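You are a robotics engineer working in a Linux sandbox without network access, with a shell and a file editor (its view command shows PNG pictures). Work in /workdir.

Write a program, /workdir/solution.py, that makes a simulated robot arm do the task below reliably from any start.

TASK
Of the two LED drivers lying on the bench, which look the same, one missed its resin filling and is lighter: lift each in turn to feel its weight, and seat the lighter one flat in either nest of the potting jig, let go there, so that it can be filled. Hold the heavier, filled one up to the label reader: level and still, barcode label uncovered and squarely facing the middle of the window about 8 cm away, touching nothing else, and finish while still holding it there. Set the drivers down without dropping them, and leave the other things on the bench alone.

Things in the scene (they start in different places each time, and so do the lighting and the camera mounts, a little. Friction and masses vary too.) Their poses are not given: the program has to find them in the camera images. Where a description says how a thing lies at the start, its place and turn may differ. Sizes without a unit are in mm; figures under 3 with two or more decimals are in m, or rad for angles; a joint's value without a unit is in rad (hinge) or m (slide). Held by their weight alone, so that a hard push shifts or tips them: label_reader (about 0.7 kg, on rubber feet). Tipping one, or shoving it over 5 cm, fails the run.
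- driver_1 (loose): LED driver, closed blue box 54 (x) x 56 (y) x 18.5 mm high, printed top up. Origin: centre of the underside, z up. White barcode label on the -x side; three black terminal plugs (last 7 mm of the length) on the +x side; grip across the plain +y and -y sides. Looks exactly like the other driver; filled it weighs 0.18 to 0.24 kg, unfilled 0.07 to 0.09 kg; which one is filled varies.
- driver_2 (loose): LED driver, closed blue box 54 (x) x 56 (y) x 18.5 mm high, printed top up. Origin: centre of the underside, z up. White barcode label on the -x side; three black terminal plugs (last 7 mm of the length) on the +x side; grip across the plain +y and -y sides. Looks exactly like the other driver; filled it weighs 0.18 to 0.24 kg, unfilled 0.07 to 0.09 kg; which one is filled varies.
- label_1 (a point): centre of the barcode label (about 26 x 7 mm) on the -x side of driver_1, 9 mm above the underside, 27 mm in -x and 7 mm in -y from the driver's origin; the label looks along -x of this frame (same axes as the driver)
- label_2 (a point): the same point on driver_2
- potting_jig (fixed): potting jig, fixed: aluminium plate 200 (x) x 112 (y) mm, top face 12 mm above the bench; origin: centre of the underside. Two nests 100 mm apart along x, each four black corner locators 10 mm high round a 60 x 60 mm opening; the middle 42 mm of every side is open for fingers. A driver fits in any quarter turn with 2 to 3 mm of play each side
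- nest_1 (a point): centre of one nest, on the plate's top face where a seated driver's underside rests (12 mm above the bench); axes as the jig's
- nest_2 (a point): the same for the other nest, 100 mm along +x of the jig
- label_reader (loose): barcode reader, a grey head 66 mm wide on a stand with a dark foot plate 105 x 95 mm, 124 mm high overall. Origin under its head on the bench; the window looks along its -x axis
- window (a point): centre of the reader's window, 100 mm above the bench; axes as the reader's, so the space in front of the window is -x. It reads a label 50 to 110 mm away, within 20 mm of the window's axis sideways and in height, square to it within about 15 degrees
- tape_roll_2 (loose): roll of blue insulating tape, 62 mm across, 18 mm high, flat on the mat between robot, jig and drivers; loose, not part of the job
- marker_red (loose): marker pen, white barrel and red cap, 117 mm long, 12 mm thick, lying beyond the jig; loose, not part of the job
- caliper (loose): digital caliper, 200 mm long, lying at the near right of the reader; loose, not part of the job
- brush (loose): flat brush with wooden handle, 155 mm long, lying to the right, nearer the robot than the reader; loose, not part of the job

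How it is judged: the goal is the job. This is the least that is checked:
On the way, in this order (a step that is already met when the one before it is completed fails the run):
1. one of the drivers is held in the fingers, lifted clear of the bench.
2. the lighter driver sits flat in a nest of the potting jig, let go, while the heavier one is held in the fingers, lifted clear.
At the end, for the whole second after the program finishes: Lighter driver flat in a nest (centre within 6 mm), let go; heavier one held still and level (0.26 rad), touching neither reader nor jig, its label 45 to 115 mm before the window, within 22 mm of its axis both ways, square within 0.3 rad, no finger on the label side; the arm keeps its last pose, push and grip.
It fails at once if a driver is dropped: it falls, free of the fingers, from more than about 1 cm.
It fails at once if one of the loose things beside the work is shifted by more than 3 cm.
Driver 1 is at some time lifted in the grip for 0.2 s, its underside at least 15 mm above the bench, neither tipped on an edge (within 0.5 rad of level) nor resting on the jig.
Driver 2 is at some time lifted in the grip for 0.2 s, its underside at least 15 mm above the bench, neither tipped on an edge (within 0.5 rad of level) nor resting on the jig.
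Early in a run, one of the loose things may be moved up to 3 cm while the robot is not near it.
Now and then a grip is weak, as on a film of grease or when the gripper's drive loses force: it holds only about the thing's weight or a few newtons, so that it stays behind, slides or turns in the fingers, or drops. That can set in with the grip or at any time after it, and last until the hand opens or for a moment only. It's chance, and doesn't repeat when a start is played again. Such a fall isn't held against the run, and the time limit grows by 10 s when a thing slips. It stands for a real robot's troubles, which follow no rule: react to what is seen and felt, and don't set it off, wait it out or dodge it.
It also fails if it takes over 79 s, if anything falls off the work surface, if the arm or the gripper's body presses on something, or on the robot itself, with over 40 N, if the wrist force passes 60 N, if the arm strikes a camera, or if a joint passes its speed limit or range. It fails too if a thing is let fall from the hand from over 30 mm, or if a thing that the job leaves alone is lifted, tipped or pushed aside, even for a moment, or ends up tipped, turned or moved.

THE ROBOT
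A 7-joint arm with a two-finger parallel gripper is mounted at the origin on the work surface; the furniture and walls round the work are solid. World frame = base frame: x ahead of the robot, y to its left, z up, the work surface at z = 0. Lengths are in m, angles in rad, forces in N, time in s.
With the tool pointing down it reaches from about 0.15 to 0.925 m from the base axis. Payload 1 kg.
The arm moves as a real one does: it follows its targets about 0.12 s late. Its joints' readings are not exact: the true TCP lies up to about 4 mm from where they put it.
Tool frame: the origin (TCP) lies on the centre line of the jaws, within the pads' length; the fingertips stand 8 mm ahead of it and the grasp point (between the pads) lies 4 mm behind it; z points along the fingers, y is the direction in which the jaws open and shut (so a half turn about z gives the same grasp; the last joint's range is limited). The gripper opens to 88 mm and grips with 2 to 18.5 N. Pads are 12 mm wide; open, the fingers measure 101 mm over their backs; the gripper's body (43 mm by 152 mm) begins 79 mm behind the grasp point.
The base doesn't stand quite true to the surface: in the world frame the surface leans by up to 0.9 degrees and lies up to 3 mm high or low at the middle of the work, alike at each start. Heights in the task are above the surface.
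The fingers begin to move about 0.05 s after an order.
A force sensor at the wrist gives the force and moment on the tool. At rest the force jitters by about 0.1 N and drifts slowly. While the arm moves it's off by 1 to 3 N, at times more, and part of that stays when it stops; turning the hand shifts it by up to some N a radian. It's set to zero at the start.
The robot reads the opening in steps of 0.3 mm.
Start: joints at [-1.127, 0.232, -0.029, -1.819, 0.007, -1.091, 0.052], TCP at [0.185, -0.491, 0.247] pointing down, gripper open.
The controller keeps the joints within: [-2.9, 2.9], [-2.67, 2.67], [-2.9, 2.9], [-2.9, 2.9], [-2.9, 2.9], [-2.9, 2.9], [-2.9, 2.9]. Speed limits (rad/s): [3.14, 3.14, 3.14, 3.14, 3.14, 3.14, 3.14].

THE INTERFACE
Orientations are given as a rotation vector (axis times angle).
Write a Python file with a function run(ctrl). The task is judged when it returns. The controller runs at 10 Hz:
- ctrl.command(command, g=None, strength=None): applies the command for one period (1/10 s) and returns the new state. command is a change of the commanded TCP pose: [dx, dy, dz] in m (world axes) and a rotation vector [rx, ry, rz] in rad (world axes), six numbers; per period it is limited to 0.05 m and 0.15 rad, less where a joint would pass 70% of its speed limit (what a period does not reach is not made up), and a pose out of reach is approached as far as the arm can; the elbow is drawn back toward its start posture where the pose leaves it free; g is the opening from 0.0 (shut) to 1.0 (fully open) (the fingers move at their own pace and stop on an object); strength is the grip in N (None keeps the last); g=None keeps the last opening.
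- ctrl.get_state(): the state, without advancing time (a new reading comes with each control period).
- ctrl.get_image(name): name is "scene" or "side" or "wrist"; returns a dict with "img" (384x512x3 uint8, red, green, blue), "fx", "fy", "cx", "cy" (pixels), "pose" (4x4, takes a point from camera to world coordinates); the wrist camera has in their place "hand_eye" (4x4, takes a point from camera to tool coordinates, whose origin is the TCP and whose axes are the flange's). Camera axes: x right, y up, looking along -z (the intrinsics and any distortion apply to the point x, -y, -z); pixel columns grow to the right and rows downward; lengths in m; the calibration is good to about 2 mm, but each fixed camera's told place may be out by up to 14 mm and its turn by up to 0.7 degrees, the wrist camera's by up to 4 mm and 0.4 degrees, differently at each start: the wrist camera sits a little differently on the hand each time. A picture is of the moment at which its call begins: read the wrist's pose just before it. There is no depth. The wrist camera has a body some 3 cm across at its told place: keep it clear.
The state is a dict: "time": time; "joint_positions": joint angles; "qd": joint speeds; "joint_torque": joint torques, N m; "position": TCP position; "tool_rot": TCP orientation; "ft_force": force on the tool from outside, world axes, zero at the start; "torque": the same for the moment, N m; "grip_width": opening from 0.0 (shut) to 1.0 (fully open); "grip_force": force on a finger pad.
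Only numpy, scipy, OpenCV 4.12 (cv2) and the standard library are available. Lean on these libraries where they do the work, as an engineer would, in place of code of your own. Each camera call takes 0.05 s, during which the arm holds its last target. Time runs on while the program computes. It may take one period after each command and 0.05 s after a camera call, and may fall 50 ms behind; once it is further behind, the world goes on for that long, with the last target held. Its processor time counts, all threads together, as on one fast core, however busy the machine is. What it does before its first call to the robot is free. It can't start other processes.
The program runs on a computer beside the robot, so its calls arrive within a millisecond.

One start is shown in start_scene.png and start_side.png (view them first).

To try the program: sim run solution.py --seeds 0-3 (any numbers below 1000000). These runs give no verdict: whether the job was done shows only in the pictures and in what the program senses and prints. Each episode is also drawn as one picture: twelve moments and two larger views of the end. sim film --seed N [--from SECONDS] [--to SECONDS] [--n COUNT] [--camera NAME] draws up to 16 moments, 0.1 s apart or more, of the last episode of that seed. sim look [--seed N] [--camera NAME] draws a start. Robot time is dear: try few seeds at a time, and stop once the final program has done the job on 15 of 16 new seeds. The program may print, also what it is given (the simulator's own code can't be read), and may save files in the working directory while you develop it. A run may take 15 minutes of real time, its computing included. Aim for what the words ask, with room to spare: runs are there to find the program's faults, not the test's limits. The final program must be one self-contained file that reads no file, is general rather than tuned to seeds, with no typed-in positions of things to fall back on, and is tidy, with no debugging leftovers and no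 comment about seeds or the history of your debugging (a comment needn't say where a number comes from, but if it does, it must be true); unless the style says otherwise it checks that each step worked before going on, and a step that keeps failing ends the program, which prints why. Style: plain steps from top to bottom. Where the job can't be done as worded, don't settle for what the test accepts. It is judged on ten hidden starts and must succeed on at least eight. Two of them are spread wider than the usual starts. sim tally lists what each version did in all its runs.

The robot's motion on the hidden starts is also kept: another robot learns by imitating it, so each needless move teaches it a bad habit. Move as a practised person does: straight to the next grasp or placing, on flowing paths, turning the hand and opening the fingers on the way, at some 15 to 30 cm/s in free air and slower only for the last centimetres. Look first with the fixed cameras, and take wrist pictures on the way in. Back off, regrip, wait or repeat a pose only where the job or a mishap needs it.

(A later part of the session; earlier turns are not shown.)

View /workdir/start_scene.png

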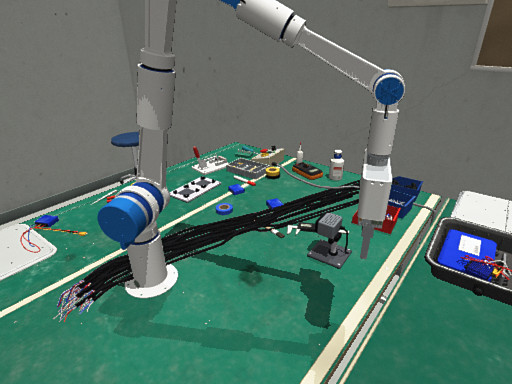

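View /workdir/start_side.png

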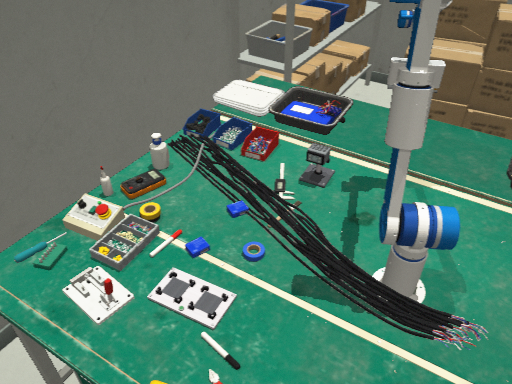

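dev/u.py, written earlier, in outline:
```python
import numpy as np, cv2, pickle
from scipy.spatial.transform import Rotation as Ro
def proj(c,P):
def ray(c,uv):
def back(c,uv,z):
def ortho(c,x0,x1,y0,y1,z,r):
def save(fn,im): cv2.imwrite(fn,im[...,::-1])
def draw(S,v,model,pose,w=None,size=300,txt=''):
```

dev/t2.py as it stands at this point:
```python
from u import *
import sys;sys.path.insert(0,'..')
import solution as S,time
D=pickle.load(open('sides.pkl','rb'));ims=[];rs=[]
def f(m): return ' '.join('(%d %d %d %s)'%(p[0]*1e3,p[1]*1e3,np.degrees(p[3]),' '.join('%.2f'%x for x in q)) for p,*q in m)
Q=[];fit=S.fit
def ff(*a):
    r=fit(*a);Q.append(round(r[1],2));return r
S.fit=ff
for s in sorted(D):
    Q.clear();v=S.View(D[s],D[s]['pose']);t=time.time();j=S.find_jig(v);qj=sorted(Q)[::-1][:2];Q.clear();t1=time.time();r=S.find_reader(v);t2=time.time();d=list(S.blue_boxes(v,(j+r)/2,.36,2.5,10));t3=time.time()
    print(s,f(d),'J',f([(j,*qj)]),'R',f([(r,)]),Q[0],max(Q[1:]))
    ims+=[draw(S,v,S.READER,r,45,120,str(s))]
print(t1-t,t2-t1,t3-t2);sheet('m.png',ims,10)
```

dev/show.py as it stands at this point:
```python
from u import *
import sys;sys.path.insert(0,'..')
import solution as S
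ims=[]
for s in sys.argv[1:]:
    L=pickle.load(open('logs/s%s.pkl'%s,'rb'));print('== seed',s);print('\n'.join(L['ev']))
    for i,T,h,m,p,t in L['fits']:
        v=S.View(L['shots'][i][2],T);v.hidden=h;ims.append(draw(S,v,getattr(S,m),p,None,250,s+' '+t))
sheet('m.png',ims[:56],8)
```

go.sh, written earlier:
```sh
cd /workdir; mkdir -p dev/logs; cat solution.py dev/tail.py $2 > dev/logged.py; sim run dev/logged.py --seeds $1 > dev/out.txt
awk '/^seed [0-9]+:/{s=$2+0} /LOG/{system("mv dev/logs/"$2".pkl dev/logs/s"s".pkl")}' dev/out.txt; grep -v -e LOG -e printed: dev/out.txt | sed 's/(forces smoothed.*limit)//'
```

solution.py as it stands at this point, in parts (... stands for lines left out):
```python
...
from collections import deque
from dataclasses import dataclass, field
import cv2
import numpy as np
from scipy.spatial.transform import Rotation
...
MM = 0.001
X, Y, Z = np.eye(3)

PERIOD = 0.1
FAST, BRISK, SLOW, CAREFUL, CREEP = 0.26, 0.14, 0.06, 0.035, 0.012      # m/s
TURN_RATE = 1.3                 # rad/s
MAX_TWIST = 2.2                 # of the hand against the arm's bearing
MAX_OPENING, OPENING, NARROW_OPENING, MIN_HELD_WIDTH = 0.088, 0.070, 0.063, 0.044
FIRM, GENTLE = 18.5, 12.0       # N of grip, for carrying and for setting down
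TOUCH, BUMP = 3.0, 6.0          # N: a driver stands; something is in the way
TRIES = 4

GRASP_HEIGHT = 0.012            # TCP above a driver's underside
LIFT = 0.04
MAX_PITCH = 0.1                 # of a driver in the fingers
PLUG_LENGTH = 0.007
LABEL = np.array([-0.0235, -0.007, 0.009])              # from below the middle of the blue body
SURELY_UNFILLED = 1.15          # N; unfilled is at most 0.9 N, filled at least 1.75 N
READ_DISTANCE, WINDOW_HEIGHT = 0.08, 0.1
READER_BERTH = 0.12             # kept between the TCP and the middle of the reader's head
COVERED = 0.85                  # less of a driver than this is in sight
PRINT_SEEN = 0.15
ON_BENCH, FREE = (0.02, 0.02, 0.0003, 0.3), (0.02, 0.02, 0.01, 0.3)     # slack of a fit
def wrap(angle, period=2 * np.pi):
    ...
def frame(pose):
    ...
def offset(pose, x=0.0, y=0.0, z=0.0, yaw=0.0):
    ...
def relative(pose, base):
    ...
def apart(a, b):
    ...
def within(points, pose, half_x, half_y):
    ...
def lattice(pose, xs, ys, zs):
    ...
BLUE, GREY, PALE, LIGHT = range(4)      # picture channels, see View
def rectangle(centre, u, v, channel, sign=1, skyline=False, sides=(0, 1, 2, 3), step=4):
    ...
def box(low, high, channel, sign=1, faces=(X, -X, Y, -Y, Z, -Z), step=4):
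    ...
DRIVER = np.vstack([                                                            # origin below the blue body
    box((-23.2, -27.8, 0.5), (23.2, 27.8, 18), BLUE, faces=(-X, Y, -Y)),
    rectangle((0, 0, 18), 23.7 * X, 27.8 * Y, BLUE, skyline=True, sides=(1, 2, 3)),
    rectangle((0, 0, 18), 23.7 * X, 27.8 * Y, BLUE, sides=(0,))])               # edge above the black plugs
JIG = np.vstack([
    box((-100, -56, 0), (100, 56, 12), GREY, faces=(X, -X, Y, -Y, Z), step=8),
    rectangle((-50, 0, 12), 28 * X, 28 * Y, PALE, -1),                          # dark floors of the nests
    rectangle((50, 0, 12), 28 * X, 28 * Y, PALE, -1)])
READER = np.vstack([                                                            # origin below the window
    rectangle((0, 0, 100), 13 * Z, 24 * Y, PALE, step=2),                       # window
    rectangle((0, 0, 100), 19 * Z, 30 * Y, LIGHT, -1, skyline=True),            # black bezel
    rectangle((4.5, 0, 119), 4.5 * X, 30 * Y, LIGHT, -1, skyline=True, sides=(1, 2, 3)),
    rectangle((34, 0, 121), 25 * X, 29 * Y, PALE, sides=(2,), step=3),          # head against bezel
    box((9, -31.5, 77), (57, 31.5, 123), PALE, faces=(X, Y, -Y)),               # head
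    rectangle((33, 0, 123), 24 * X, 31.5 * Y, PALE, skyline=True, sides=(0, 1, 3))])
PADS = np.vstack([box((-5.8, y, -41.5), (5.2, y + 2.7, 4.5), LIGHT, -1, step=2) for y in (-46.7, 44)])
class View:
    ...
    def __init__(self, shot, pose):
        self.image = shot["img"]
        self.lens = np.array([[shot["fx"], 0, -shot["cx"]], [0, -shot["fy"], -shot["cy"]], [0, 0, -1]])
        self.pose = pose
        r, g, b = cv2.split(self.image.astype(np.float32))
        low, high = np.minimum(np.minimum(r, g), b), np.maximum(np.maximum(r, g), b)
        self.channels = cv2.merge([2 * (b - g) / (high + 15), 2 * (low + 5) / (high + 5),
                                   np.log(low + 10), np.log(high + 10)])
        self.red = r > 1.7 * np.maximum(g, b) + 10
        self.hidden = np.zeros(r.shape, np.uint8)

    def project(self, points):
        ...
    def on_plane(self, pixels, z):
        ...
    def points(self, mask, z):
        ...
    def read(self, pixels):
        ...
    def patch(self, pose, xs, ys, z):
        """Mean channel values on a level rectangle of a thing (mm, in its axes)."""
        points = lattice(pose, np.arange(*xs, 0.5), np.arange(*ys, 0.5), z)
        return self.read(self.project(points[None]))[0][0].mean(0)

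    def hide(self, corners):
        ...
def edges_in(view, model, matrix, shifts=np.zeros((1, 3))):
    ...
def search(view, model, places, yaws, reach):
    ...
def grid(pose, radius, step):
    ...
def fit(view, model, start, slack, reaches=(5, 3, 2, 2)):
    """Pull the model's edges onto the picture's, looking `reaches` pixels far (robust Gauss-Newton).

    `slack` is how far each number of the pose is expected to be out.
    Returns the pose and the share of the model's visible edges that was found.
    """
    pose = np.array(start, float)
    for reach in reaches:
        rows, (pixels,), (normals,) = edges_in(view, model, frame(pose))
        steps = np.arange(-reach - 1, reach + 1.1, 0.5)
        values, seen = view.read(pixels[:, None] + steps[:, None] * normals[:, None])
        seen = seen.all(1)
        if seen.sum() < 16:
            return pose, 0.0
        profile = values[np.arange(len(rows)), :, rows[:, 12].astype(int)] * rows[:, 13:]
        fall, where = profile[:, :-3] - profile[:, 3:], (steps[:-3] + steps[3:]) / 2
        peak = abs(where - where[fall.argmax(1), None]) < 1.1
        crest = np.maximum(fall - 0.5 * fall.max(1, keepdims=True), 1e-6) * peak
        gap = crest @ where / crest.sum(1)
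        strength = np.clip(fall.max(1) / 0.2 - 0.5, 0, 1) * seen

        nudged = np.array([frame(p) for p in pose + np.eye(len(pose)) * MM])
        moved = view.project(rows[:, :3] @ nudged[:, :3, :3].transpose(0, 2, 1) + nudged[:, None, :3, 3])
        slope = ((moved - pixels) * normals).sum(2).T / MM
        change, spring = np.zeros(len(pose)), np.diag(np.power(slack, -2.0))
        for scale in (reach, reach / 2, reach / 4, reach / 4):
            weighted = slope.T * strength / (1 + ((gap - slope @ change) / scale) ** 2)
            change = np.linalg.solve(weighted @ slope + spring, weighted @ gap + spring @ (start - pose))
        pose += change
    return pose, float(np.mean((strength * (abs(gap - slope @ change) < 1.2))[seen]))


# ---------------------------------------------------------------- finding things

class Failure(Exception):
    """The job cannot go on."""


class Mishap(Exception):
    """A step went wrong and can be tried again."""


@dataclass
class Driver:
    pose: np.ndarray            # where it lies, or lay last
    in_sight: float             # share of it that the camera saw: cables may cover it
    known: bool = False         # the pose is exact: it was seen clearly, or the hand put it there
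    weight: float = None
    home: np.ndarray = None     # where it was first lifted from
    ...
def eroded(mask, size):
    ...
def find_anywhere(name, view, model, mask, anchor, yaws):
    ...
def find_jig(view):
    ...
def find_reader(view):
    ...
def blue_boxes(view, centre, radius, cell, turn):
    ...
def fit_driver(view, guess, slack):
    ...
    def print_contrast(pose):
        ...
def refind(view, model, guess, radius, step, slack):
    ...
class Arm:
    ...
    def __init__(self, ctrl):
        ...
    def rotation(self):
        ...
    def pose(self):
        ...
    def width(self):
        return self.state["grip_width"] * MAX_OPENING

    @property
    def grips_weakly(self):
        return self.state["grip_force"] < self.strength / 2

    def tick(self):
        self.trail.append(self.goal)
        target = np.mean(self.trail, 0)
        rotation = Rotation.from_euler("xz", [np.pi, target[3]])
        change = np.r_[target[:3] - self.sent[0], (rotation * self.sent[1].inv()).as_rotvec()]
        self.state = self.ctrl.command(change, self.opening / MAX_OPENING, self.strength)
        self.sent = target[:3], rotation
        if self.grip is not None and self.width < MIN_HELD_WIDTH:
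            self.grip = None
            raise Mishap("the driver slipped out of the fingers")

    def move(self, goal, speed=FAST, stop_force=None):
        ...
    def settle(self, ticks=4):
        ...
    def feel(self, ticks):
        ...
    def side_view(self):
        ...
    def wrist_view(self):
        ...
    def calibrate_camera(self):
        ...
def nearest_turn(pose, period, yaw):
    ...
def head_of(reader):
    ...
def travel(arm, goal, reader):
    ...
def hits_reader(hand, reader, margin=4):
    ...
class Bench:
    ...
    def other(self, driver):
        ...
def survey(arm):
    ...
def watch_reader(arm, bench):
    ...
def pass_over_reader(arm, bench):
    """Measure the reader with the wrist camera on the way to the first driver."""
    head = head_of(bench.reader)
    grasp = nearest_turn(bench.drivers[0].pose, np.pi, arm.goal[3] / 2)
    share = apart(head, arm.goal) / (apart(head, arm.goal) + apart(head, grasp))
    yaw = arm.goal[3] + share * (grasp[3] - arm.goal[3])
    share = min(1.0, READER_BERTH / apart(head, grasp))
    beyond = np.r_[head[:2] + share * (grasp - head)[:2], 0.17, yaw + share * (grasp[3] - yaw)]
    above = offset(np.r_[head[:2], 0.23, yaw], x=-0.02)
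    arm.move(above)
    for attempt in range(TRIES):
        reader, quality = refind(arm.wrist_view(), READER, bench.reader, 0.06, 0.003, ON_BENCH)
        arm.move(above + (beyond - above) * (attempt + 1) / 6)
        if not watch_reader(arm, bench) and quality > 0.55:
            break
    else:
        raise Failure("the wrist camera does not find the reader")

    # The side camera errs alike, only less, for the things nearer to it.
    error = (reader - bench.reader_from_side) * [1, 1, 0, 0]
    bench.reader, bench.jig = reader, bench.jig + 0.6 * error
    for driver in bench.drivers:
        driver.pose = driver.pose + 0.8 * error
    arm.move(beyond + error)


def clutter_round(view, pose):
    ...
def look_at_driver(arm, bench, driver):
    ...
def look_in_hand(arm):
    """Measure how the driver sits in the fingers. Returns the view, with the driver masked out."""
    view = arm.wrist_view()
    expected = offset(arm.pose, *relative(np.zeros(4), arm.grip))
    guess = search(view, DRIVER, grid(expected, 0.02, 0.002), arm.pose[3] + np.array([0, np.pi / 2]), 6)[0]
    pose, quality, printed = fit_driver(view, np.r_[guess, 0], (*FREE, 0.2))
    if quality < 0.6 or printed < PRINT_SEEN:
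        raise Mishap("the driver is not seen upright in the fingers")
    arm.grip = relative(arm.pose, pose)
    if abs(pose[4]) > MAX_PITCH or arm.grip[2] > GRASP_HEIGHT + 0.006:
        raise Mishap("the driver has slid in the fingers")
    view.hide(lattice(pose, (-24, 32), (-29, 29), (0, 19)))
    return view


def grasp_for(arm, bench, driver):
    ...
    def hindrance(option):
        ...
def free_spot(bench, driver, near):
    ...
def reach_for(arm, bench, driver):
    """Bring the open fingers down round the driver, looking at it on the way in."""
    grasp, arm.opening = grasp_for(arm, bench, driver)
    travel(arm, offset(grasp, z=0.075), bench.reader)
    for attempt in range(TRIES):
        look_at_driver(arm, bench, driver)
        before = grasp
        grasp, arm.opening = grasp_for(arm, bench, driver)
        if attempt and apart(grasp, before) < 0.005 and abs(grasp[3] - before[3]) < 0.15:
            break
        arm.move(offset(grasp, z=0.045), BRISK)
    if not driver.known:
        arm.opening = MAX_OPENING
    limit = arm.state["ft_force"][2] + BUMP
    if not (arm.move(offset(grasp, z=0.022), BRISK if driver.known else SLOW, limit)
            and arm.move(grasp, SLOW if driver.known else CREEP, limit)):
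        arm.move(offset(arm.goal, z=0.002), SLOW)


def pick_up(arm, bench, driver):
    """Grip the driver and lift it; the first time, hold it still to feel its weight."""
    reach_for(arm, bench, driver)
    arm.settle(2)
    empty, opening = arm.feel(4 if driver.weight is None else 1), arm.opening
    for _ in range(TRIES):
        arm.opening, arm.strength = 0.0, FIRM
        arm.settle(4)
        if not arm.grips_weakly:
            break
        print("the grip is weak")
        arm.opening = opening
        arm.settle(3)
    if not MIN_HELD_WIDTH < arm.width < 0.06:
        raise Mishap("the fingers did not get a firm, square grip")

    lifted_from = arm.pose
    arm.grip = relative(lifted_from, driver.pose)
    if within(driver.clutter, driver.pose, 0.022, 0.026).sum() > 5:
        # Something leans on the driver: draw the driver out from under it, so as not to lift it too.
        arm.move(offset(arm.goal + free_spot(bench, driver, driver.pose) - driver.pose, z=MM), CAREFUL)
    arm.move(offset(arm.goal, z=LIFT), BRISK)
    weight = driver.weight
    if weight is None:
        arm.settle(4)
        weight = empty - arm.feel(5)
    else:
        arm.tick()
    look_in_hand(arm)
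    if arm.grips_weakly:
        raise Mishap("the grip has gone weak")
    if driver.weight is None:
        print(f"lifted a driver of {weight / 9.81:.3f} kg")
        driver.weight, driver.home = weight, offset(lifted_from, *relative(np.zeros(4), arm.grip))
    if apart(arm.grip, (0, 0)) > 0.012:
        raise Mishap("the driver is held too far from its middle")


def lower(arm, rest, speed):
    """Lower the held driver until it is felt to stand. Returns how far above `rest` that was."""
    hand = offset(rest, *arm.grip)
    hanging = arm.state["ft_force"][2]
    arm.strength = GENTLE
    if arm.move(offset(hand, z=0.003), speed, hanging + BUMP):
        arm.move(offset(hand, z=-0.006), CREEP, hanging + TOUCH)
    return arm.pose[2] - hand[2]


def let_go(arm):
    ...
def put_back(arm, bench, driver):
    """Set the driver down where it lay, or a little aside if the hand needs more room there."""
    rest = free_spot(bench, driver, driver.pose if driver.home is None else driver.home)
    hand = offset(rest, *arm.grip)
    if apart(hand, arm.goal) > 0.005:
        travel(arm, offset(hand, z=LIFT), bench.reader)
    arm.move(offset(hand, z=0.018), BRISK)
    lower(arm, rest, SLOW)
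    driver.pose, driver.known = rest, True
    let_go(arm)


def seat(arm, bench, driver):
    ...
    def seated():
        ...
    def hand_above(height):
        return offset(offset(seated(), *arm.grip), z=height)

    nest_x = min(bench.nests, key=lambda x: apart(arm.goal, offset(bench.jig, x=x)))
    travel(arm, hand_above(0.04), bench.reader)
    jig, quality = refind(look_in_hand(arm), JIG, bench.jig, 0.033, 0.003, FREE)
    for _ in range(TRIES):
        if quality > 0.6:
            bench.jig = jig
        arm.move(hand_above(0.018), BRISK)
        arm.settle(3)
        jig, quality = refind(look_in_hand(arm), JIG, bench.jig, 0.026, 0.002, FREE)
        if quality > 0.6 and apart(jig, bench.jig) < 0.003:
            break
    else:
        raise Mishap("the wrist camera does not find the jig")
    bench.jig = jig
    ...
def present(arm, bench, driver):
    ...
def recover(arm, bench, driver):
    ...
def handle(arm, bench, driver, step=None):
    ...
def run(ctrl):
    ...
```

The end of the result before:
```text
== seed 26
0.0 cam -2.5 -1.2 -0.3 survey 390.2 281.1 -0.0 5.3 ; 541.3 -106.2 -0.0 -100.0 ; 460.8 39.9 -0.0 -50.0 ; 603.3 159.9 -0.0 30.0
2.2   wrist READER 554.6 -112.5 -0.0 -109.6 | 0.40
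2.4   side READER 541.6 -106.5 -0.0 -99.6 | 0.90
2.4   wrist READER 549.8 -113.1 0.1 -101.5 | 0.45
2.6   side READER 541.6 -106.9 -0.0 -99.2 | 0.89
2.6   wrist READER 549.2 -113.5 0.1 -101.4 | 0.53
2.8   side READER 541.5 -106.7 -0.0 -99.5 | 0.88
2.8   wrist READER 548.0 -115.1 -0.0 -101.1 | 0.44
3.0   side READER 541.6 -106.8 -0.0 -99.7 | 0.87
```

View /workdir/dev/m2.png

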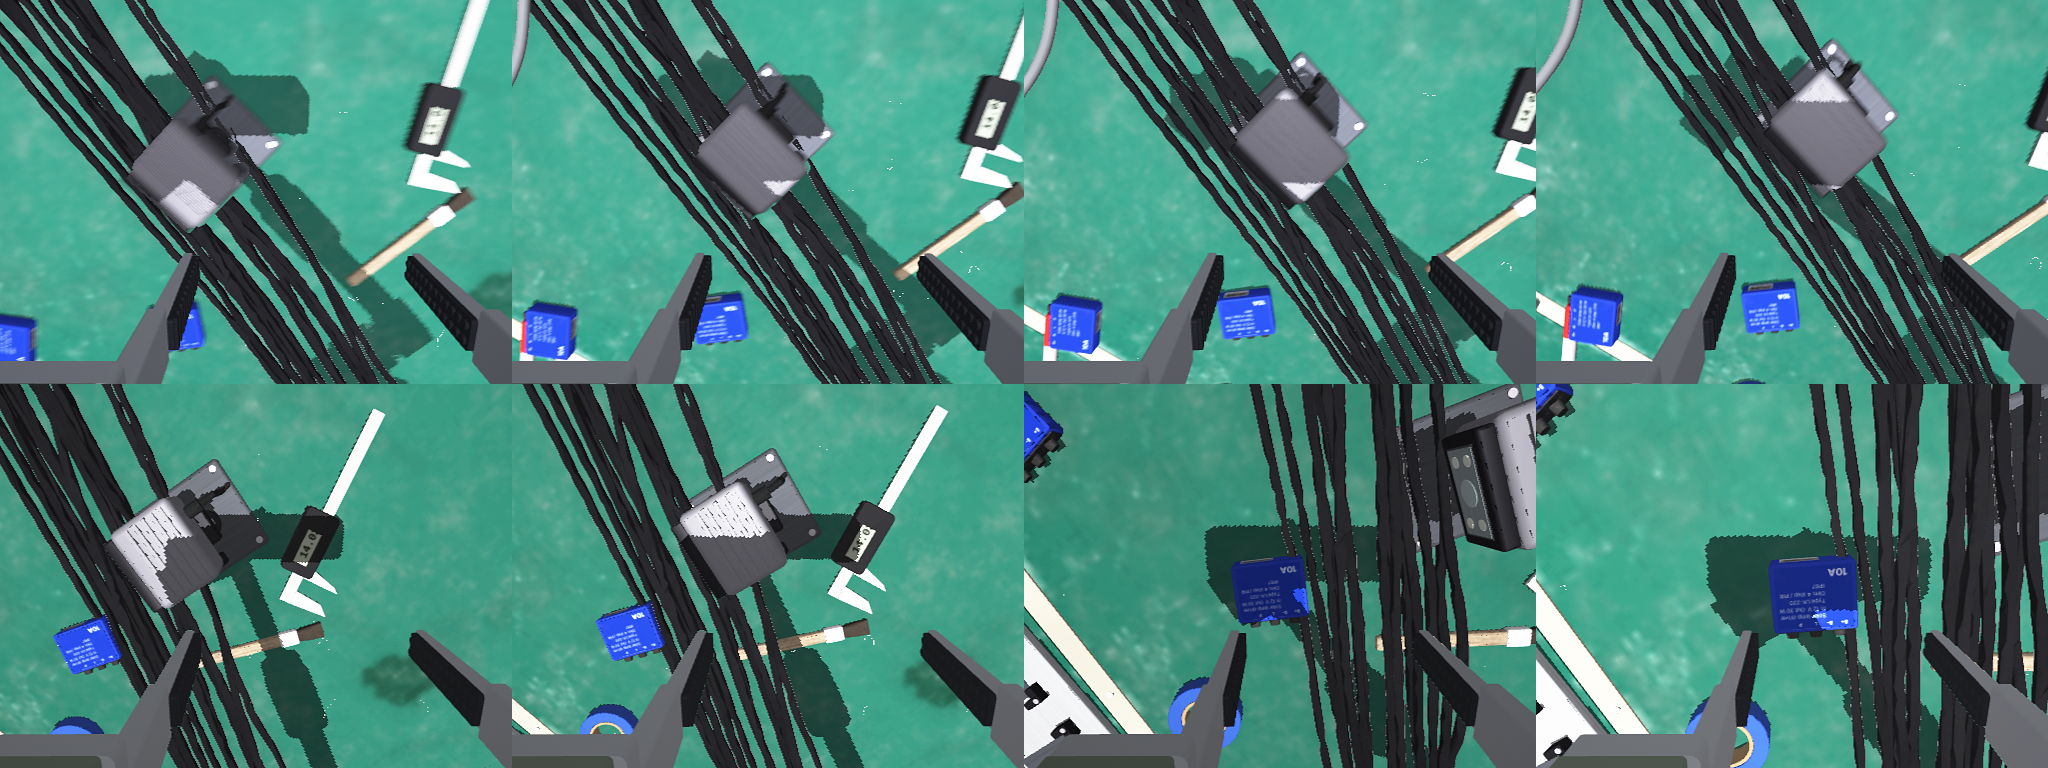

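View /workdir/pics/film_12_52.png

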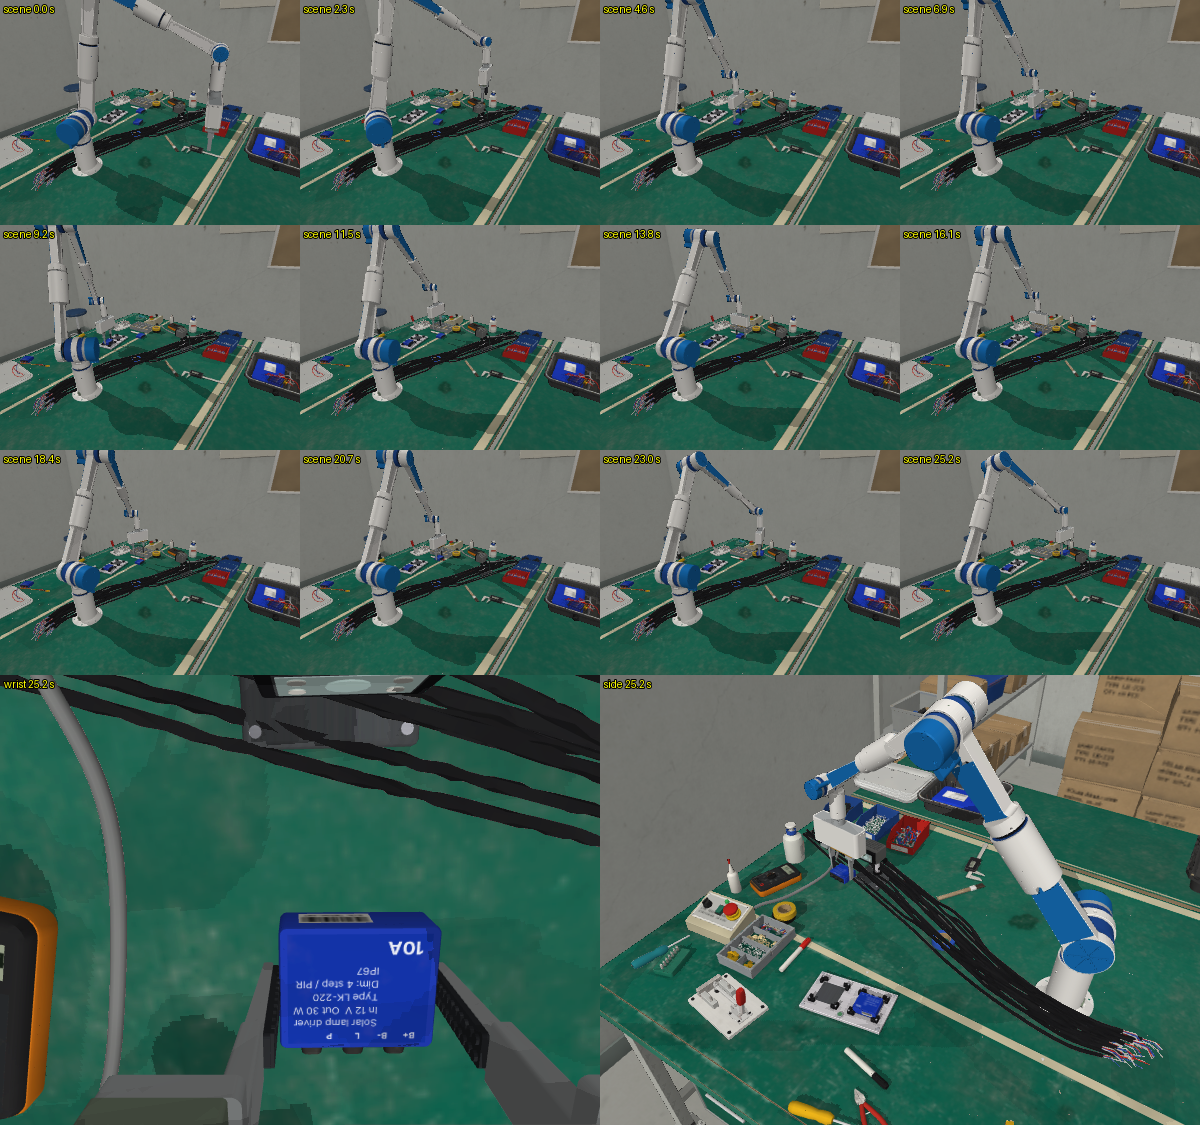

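```bash
cd /workdir; python3 - <<'E'
s=open('solution.py').read()
def rep(a,b):
    global s
    assert a in s,a
    s=s.replace(a,b)
rep("""        self.channels = cv2.merge([2 * (b - g) / (high + 15), 2 * (low + 5) / (high + 5),
                                   np.log(low + 10), np.log(high + 10)])
""","""        grey = 2 * (low + 5) / (high + 5)
        self.channels = cv2.merge([2 * (b - g) / (high + 15), grey, np.log(low + 10) + 0.7 * grey, np.log(high + 10)])
""")
rep("""        return self.read(self.project(points[None]))[0][0].mean(0)
""","""        values, seen = self.read(self.project(points[None]))
        return values[seen].mean(0) if seen.any() else values[0].mean(0)
""")
a=s.index("    if within(driver.clutter, driver.pose, 0.022");b=s.index("    arm.move(offset(arm.goal, z=LIFT)")
s=s[:a]+s[b:]
rep("if attempt and apart(grasp","if attempt and driver.known and apart(grasp")
rep("    arm.strength = GENTLE\n","")
rep("    bench.jig = jig\n    arm.move(hand_above(0.016)","    bench.jig, arm.strength = jig, GENTLE\n    arm.move(hand_above(0.016)")
rep("for carrying and for setting down","for carrying and for seating")
rep("""        driver.weight, driver.home = weight, offset(lifted_from, *relative(np.zeros(4), arm.grip))
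""","""        driver.weight, driver.home = weight, free_spot(bench, driver, arm.held_at(lifted_from))
""")
rep("rest = free_spot(bench, driver, driver.pose if driver.home is None else driver.home)","rest = free_spot(bench, driver, driver.pose) if driver.home is None else driver.home")
rep("expected = offset(arm.pose, *relative(np.zeros(4), arm.grip))","expected = arm.held_at(arm.pose)")
rep("    def tick(self)",'''    def held_at(self, hand):
        """The held driver's pose when the hand has this one."""
        return offset(hand, *relative(np.zeros(4), self.grip))

    def tick(self)''')
rep("# where it was first lifted from","# where to set it down again")
rep("if not watch_reader(arm, bench) and quality > 0.55:","agreed = quality > 0.6 - 0.08 * attempt and abs(reader[3] - bench.reader[3]) < 0.14\n        if not watch_reader(arm, bench) and agreed:")
open('solution.py','w').write(s)
E
cd dev; cat > t5.py <<'E'
from u import *
import sys,glob;sys.path.insert(0,'..')
from solution import *
for fn in sorted(glob.glob('logs/s*.pkl')):
    L=pickle.load(open(fn,'rb'))
    for i,T,h,m,p,t in L['fits']:
        if m=='READER' and L['shots'][i][0]=='wrist':
            v=View(L['shots'][i][2],T);v.hidden=h;q,k=refind(v,READER,p+[.02,.013,0,.04],.06,.003,ON_BENCH);print(fn,t,'%.2f'%k,((q-p)*[1e3,1e3,1e3,57]).round(1))
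E
python3 t5.py; python3 t2.py | sed 's/.*R (//' | paste - - - - -; for s in 26 24 33 62; do bash go.sh $s; done; python3 show.py 24 33 62 26| grep -v side
```

View /workdir/dev/m.png

```text
logs/s0.pkl 1.9 q0.71 0.72 [ 0.2 -0.   0.1 -0.2]
logs/s1.pkl 2.4 q0.84 0.82 [ 0.1 -0.   0.1 -0. ]
logs/s1.pkl 2.6 q0.85 0.86 [ 0.  0. -0.  0.]
logs/s2.pkl 2.3 q0.66 0.67 [-0.2 -0.   0.1  0.4]
logs/s2.pkl 2.5 q0.75 0.79 [ 0.   0.   0.1 -0. ]
logs/s20.pkl 2.1 q0.71 0.75 [-0.3  0.   0.   0.8]
logs/s20.pkl 2.3 q0.79 0.81 [-0. -0. -0.  0.]
logs/s26.pkl 2.2 q0.40 0.37 [ 0.4 -0.1 -0.   0.2]
logs/s26.pkl 2.4 q0.45 0.53 [ 0.2 -0.   0.1 -0.1]
logs/s26.pkl 2.6 q0.53 0.52 [ 0.2 -0.2  0.1 -0.2]
logs/s26.pkl 2.8 q0.44 0.42 [ 0.   0.4  0.1 -0. ]
logs/s3.pkl 2.0 q0.36 0.67 [  8.4  -4.6  -0.  -10.7]
logs/s3.pkl 2.2 q0.69 0.74 [-0.1  0.   0.  -0.3]
logs/s52.pkl 2.6 q0.73 0.75 [-0.   0.1 -0.1  0. ]
481 -247 -80 ) 0.93 0.74	549 -59 -90 ) 0.96 0.71	527 -99 -102 ) 0.84 0.51	417 -85 -101 ) 0.96 0.74	536 -48 -87 ) 0.94 0.8
545 -72 -86 ) 0.83 0.73	507 -73 -104 ) 0.81 0.66	551 -122 -78 ) 0.9 0.73	512 -167 -91 ) 0.97 0.62	570 -137 -94 ) 0.93 0.7
473 -161 -79 ) 0.99 0.59	473 -121 -99 ) 0.97 0.6	419 -116 -81 ) 0.99 0.75	522 -142 -105 ) 0.95 0.7	452 -110 -89 ) 0.99 0.73
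469 -109 -92 ) 0.98 0.75	496 -119 -76 ) 0.97 0.67	433 -161 -84 ) 0.99 0.65	443 -108 -86 ) 0.98 0.48	383 -265 -89 ) 0.93 0.73
462 -150 -75 ) 0.99 0.6	502 -157 -92 ) 0.98 0.65	419 -228 -78 ) 0.91 0.71	573 -123 -96 ) 0.88 0.61	500 -181 -97 ) 0.95 0.76
462 -94 -80 ) 0.99 0.59	523 -87 -99 ) 0.9 0.72	536 -149 -78 ) 0.99 0.58	625 -89 -74 ) 0.94 0.7	466 -213 -91 ) 0.89 0.59
444 -172 -99 ) 0.98 0.49	493 -151 -100 ) 0.95 0.71	466 -40 -83 ) 0.92 0.73	578 -120 -90 ) 0.84 0.49	358 -292 -90 ) 0.95 0.61
451 -89 -83 ) 0.95 0.63	467 -120 -93 ) 0.98 0.67	407 -177 -92 ) 0.99 0.67	408 -249 -91 ) 0.91 0.68	591 -115 -79 ) 0.85 0.72
377 -162 -95 ) 0.98 0.61	416 -106 -81 ) 0.99 0.67	504 -88 -79 ) 0.95 0.61	461 -193 -96 ) 0.99 0.64	459 -54 -93 ) 0.86 0.53
421 -133 -102 ) 0.98 0.65	442 -273 -81 ) 0.95 0.73	461 -284 -77 ) 0.95 0.54	435 -122 -74 ) 0.99 0.5	472 -83 -73 ) 0.94 0.77
465 -136 -92 ) 0.99 0.63	402 -193 -103 ) 0.98 0.64	596 -68 -92 ) 0.91 0.49	442 -241 -83 ) 0.92 0.67	479 -202 -100 ) 0.97 0.62
435 -236 -75 ) 0.95 0.53	501 -136 -92 ) 0.98 0.49	435 -250 -81 ) 0.93 0.62	519 -103 -101 ) 0.93 0.54	396 -169 -74 ) 0.99 0.61
428 -207 -73 ) 0.96 0.62	404 -130 -78 ) 0.99 0.73	581 -55 -87 ) 0.96 0.53	374 -196 -95 ) 0.99 0.54	504 -264 -82 ) 0.95 0.7
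521 -107 -104 ) 0.94 0.65	410 -161 -102 ) 0.97 0.7	462 -126 -91 ) 0.99 0.65	604 -96 -99 ) 0.87 0.52	443 -85 -90 ) 0.99 0.73
0.10920047760009766 0.15154361724853516 0.09376931190490723				
seed 26: ran (22.71 s, 0.51 s of it while the program computed)
  peaks : {'wrist_N': 7.58, 'joint_speed': 0.34}
    lifted a driver of 0.221 kg
    the grip is weak
    lifted a driver of 0.083 kg
    done: the lighter driver is in its nest, the heavier one is before the reader
seed 26 drawn, picture: /workdir/pics/film_13_26.png
1 run
seed 24: ran (33.87 s, 0.42 s of it while the program computed)
  peaks : {'wrist_N': 8.55, 'joint_speed': 0.36}
    lifted a driver of 0.219 kg
    lifted a driver of 0.090 kg
    the driver is not seen upright in the fingers
    the driver is not seen upright in the fingers
    the driver is not seen upright in the fingers
    the driver is not seen upright in the fingers
    stopped: 4 tries failed; in the last one the driver is not seen upright in the fingers
seed 24 drawn, picture: /workdir/pics/film_14_24.png
1 run
seed 33: ran (20.94 s, 0.24 s of it while the program computed)
  peaks : {'wrist_N': 5.76, 'joint_speed': 0.36}
    lifted a driver of 0.081 kg
    lifted a driver of 0.230 kg
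    done: the lighter driver is in its nest, the heavier one is before the reader
seed 33 drawn, picture: /workdir/pics/film_15_33.png
1 run
seed 62: ran (19.27 s, 0.52 s of it while the program computed)
  peaks : {'wrist_N': 10.67, 'joint_speed': 0.39}
    lifted a driver of 0.103 kg
    lifted a driver of 0.224 kg
    done: the lighter driver is in its nest, the heavier one is before the reader
seed 62 drawn, picture: /workdir/pics/film_16_62.png
1 run
== seed 24
0.0 cam 3.7 -3.5 2.0 survey 425.9 248.7 -0.0 -5.0 ; 526.7 -222.8 -0.0 -97.5 ; 506.3 -119.5 -0.0 20.0 ; 496.3 30.5 -0.0 -10.0
1.9   wrist READER 513.6 -241.9 0.0 -99.9 | 0.99
2.1   wrist READER 513.8 -241.3 -0.1 -100.1 | 0.96
3.0   wrist DRIVER 496.9 -107.5 -9.4 271.9 | 0.30 1.85
3.3   wrist DRIVER 499.7 -107.5 -3.3 274.5 | 0.32 2.08
3.4   wrist DRIVER 499.8 -107.8 -3.4 274.4 | 0.33 2.05
3.6   wrist DRIVER 499.8 -108.0 -1.7 273.7 | 0.30 1.99
8.1   wrist DRIVER 501.1 -108.4 40.0 196.2 1.8 | 0.87 0.92
8.1 grip -0.1 0.1 12.9 178.8 w 55.9 F 18.5
8.1 END pick_up 501.0 -108.0 -0.0 15.0 W 2.14
9.2 lower -0.1
9.7 END put_back 501.0 -108.4 -0.5 -163.8 W 2.14
10.3   wrist DRIVER 492.5 42.6 0.1 167.4 | 0.90 1.13
10.6   wrist DRIVER 491.3 42.8 -1.7 168.6 | 0.88 0.90
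13.4   wrist DRIVER 491.6 42.4 39.4 167.8 -0.2 | 0.89 0.84
13.4 grip 0.1 0.1 11.4 -179.2 w 55.9 F 18.5
13.4 END pick_up 491.3 42.8 -1.7 168.6 W 0.88
14.3   wrist DRIVER 482.3 181.1 49.2 172.6 -0.2 | 0.84 0.82
14.3 grip 0.0 -0.0 11.6 -179.2 w 55.9 F 18.5
14.3   wrist JIG 421.6 261.0 -0.5 -5.8 | 0.92
14.9   wrist DRIVER 474.9 254.2 33.6 174.3 -0.8 | 0.86 0.83
14.9 grip -0.0 0.0 11.6 -179.1 w 55.9 F 18.5
14.9   wrist JIG 420.6 260.8 0.0 -5.9 | 0.76
16.0 lower -0.7
16.5   wrist DRIVER 474.7 255.0 11.7 174.2 | 0.88 0.81
16.5 END seat 474.7 255.0 11.7 174.2 W 0.88
18.0   wrist DRIVER 499.0 -110.4 -7.6 277.1 | 0.35 2.35
18.3   wrist DRIVER 498.7 -109.2 -9.5 277.0 | 0.23 2.22
20.0   wrist DRIVER 496.1 -109.6 5.4 285.8 1.2 | 0.18 0.93
21.1 lower -0.0
21.6 END put_back 501.0 -108.4 -0.5 -163.8 W 2.14
21.6 END recover 501.0 -108.4 -0.5 -163.8 W 2.14
21.7   wrist DRIVER 499.8 -108.5 -4.4 275.9 | 0.25 2.14
21.9   wrist DRIVER 500.6 -108.0 6.8 277.0 | 0.26 2.10
23.7   wrist DRIVER 495.4 -110.5 8.1 282.7 -8.0 | 0.24 0.89
24.7 lower -0.0
25.2 END put_back 501.0 -108.4 -0.5 -163.8 W 2.14
25.2 END recover 501.0 -108.4 -0.5 -163.8 W 2.14
25.3   wrist DRIVER 500.9 -108.7 -2.3 275.6 | 0.21 2.13
25.6   wrist DRIVER 500.8 -108.7 2.4 275.8 | 0.20 2.12
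27.3   wrist DRIVER 494.1 -115.9 2.5 287.7 -11.2 | 0.25 1.02
28.4 lower -0.0
28.9 END put_back 501.0 -108.4 -0.5 -163.8 W 2.14
28.9 END recover 501.0 -108.4 -0.5 -163.8 W 2.14
29.0   wrist DRIVER 501.1 -109.0 -2.3 275.3 | 0.23 2.11
29.2   wrist DRIVER 500.9 -109.4 -2.1 274.4 | 0.22 2.07
31.0   wrist DRIVER 499.3 -101.7 10.9 287.0 4.3 | 0.24 0.48
32.1 lower -0.0
32.6 END put_back 501.0 -108.4 -0.5 -163.8 W 2.14
32.6 END recover 501.0 -108.4 -0.5 -163.8 W 2.14
== seed 33
0.0 cam 4.1 -0.3 1.2 survey 431.6 224.8 -0.0 -5.2 ; 580.4 -134.6 -0.0 -90.1 ; 461.0 -84.9 -0.0 20.0 ; 553.5 55.1 -0.0 -40.0
2.2   wrist READER 609.5 -134.4 0.0 -90.4 | 0.59
2.4   wrist READER 607.8 -134.3 -0.0 -89.8 | 0.66
3.1   wrist DRIVER 477.4 -90.0 -2.3 102.1 | 0.38 0.82
4.3   wrist DRIVER 478.1 -91.9 0.2 102.7 | 0.42 0.64
4.4   wrist DRIVER 478.3 -91.9 0.4 -77.4 | 0.38 0.46
4.6   wrist DRIVER 478.5 -92.2 -0.2 -77.6 | 0.43 0.60
9.1   wrist DRIVER 478.4 -91.8 40.9 102.0 -1.3 | 0.94 0.94
9.1 grip -2.0 -0.2 12.1 -2.0 w 55.9 F 18.4
9.1 END pick_up 478.7 -93.2 -0.0 -80.0 W 0.80
10.3   wrist DRIVER 492.0 134.4 49.0 89.0 -0.7 | 0.97 0.75
10.3 grip -1.6 -0.2 12.6 -2.0 w 55.9 F 18.4
10.3   wrist JIG 448.9 223.6 0.9 -6.7 | 0.76
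10.9   wrist DRIVER 497.3 212.1 34.2 83.8 -0.2 | 0.97 0.73
10.9 grip -1.2 -0.2 13.3 -2.0 w 55.9 F 18.4
10.9   wrist JIG 446.3 220.5 0.1 -6.4 | 0.87
11.3   wrist DRIVER 496.8 212.0 30.1 83.5 -0.3 | 0.97 0.74
11.3 grip -1.2 -0.1 13.2 -2.0 w 55.9 F 18.4
11.3   wrist JIG 446.2 220.4 0.3 -6.4 | 0.85
12.6 lower -1.3
13.1   wrist DRIVER 495.9 210.8 11.8 83.6 | 0.98 0.81
13.1 END seat 495.9 210.8 11.8 83.6 W 0.80
14.9   wrist DRIVER 571.8 47.7 -1.0 142.9 | 1.00 1.01
15.1   wrist DRIVER 572.3 48.3 -1.6 143.1 | 0.84 0.95
18.0   wrist DRIVER 572.2 48.1 38.5 143.3 0.2 | 0.88 0.87
18.0 grip -0.5 0.0 12.3 179.9 w 55.9 F 18.5
18.0 END pick_up 572.3 48.3 -1.6 143.1 W 2.26
19.6   wrist DRIVER 601.2 -31.1 91.5 90.3 0.2 | 0.89 0.93
19.6 grip -0.5 -0.1 12.4 179.8 w 55.9 F 18.5
19.6 END present 572.3 48.3 -1.6 143.1 W 2.26
== seed 62
0.0 cam -1.5 -1.3 -0.5 survey 442.2 251.7 -0.0 10.5 ; 589.1 -76.4 -0.0 -87.0 ; 440.6 -117.3 -0.0 -40.0 ; 475.6 42.7 -0.0 -40.0
2.8   wrist READER 586.4 -81.1 -0.1 -89.0 | 0.79
3.0   wrist READER 586.7 -80.5 -0.0 -89.1 | 0.76
3.8   wrist DRIVER 435.3 -122.5 -34.9 226.8 | 0.47 -0.49
4.1   wrist DRIVER 439.8 -121.5 -31.3 225.1 | 0.38 -0.07
4.2   wrist DRIVER 441.3 -121.9 -22.6 222.7 | 0.37 -0.18
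4.4   wrist DRIVER 443.3 -117.9 -30.2 229.1 | 0.33 2.03
8.9   wrist DRIVER 454.2 -121.8 39.9 138.0 -0.7 | 0.86 0.92
8.9 grip 1.0 -0.1 12.8 -178.0 w 55.9 F 18.5
8.9 END pick_up 453.3 -120.5 -0.0 -40.0 W 1.01
10.4   wrist DRIVER 414.4 166.3 50.4 107.5 -1.2 | 0.89 0.81
10.4 grip 1.0 -0.1 12.8 -177.9 w 55.9 F 18.5
10.4   wrist JIG 457.3 252.9 -0.0 8.1 | 0.69
11.0   wrist DRIVER 407.7 239.5 34.4 98.6 -1.2 | 0.89 0.79
11.0 grip 0.9 -0.1 13.0 -177.9 w 55.9 F 18.5
11.0   wrist JIG 456.2 251.4 -0.5 8.6 | 0.80
11.8 lower 4.1
12.3   wrist DRIVER 408.2 239.6 12.5 100.4 | 0.89 0.75
12.3 END seat 408.2 239.6 12.5 100.4 W 1.01
13.3   wrist DRIVER 489.3 39.3 -1.2 136.2 | 1.00 0.74
13.6   wrist DRIVER 490.3 39.5 -0.5 135.9 | 0.88 0.78
16.4   wrist DRIVER 490.4 39.1 39.2 135.6 -1.3 | 0.89 0.87
16.4 grip -0.1 -0.0 12.8 -179.7 w 55.9 F 18.5
16.4 END pick_up 490.3 39.5 -0.5 135.9 W 2.20
17.9   wrist DRIVER 578.6 22.6 90.8 91.0 -1.5 | 0.89 0.82
17.9 grip -0.1 -0.1 12.9 -179.8 w 55.9 F 18.5
17.9 END present 490.3 39.5 -0.5 135.9 W 2.20
== seed 26
0.0 cam -2.5 -1.2 -0.3 survey 390.2 281.1 -0.0 5.3 ; 541.2 -106.1 -0.0 -100.1 ; 463.2 37.5 -0.0 -50.0 ; 603.2 160.0 -0.0 30.0
2.4   wrist READER 555.7 -112.9 0.0 -109.3 | 0.38
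2.5   wrist READER 549.8 -113.1 0.1 -101.4 | 0.53
3.5   wrist DRIVER 466.7 35.4 2.4 131.1 | 0.90 1.34
3.8   wrist DRIVER 465.6 35.3 -0.3 131.5 | 0.96 1.04
6.7   wrist DRIVER 466.7 34.1 40.6 131.5 -0.1 | 0.88 0.89
6.7 grip 1.0 0.1 12.1 179.9 w 55.9 F 18.5
6.7 END pick_up 465.6 35.3 -0.3 131.5 W 2.17
7.7 lower -0.0
8.2 END put_back 466.2 34.0 0.0 -228.5 W 2.17
9.3   wrist DRIVER 611.2 155.0 0.5 23.2 | 0.59 0.81
9.6   wrist DRIVER 610.4 155.2 0.7 24.1 | 0.85 1.13
9.7   wrist DRIVER 609.7 155.1 -0.4 24.0 | 0.98 0.99
13.3   wrist DRIVER 609.6 154.9 39.3 24.3 0.5 | 0.94 0.73
13.3 grip 7.3 -0.4 13.5 -0.3 w 55.5 F 18.5
13.3 END pick_up 609.7 155.1 -0.4 24.0 W 0.81
14.2   wrist DRIVER 496.7 239.6 46.6 11.6 1.1 | 0.97 0.70
14.2 grip 7.9 -0.3 14.3 -0.2 w 55.5 F 18.5
14.2   wrist JIG 391.8 282.2 7.1 3.6 | 0.56
14.7   wrist DRIVER 442.0 281.1 34.9 5.5 1.0 | 0.94 0.74
14.7 grip 8.0 -0.3 14.4 -0.3 w 55.5 F 18.5
14.7   wrist JIG 391.2 279.6 0.1 4.0 | 0.76
15.2   wrist DRIVER 438.7 281.2 29.4 4.2 1.4 | 0.97 0.73
15.2 grip 8.2 -0.1 14.6 -0.2 w 55.5 F 18.5
15.2   wrist JIG 391.1 279.5 -0.1 4.1 | 0.72
16.3 lower -0.3
16.8   wrist DRIVER 439.3 282.7 13.5 3.9 | 0.88 0.79
16.8 END seat 439.3 282.7 13.5 3.9 W 0.81
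17.9   wrist DRIVER 466.3 32.9 9.0 131.5 | 0.64 1.07
18.2   wrist DRIVER 466.7 32.7 3.3 131.6 | 0.84 0.87
19.9   wrist DRIVER 463.8 33.1 17.0 131.3 -0.3 | 0.89 0.84
19.9 grip -1.5 -0.0 16.2 -179.8 w 55.5 F 18.5
19.9 END pick_up 466.7 32.7 3.3 131.6 W 2.17
21.4   wrist DRIVER 580.9 1.3 91.3 79.6 -0.1 | 0.89 0.81
21.4 grip -1.5 0.1 16.3 -179.7 w 55.5 F 18.5
21.4 END present 466.7 32.7 3.3 131.6 W 2.17
```

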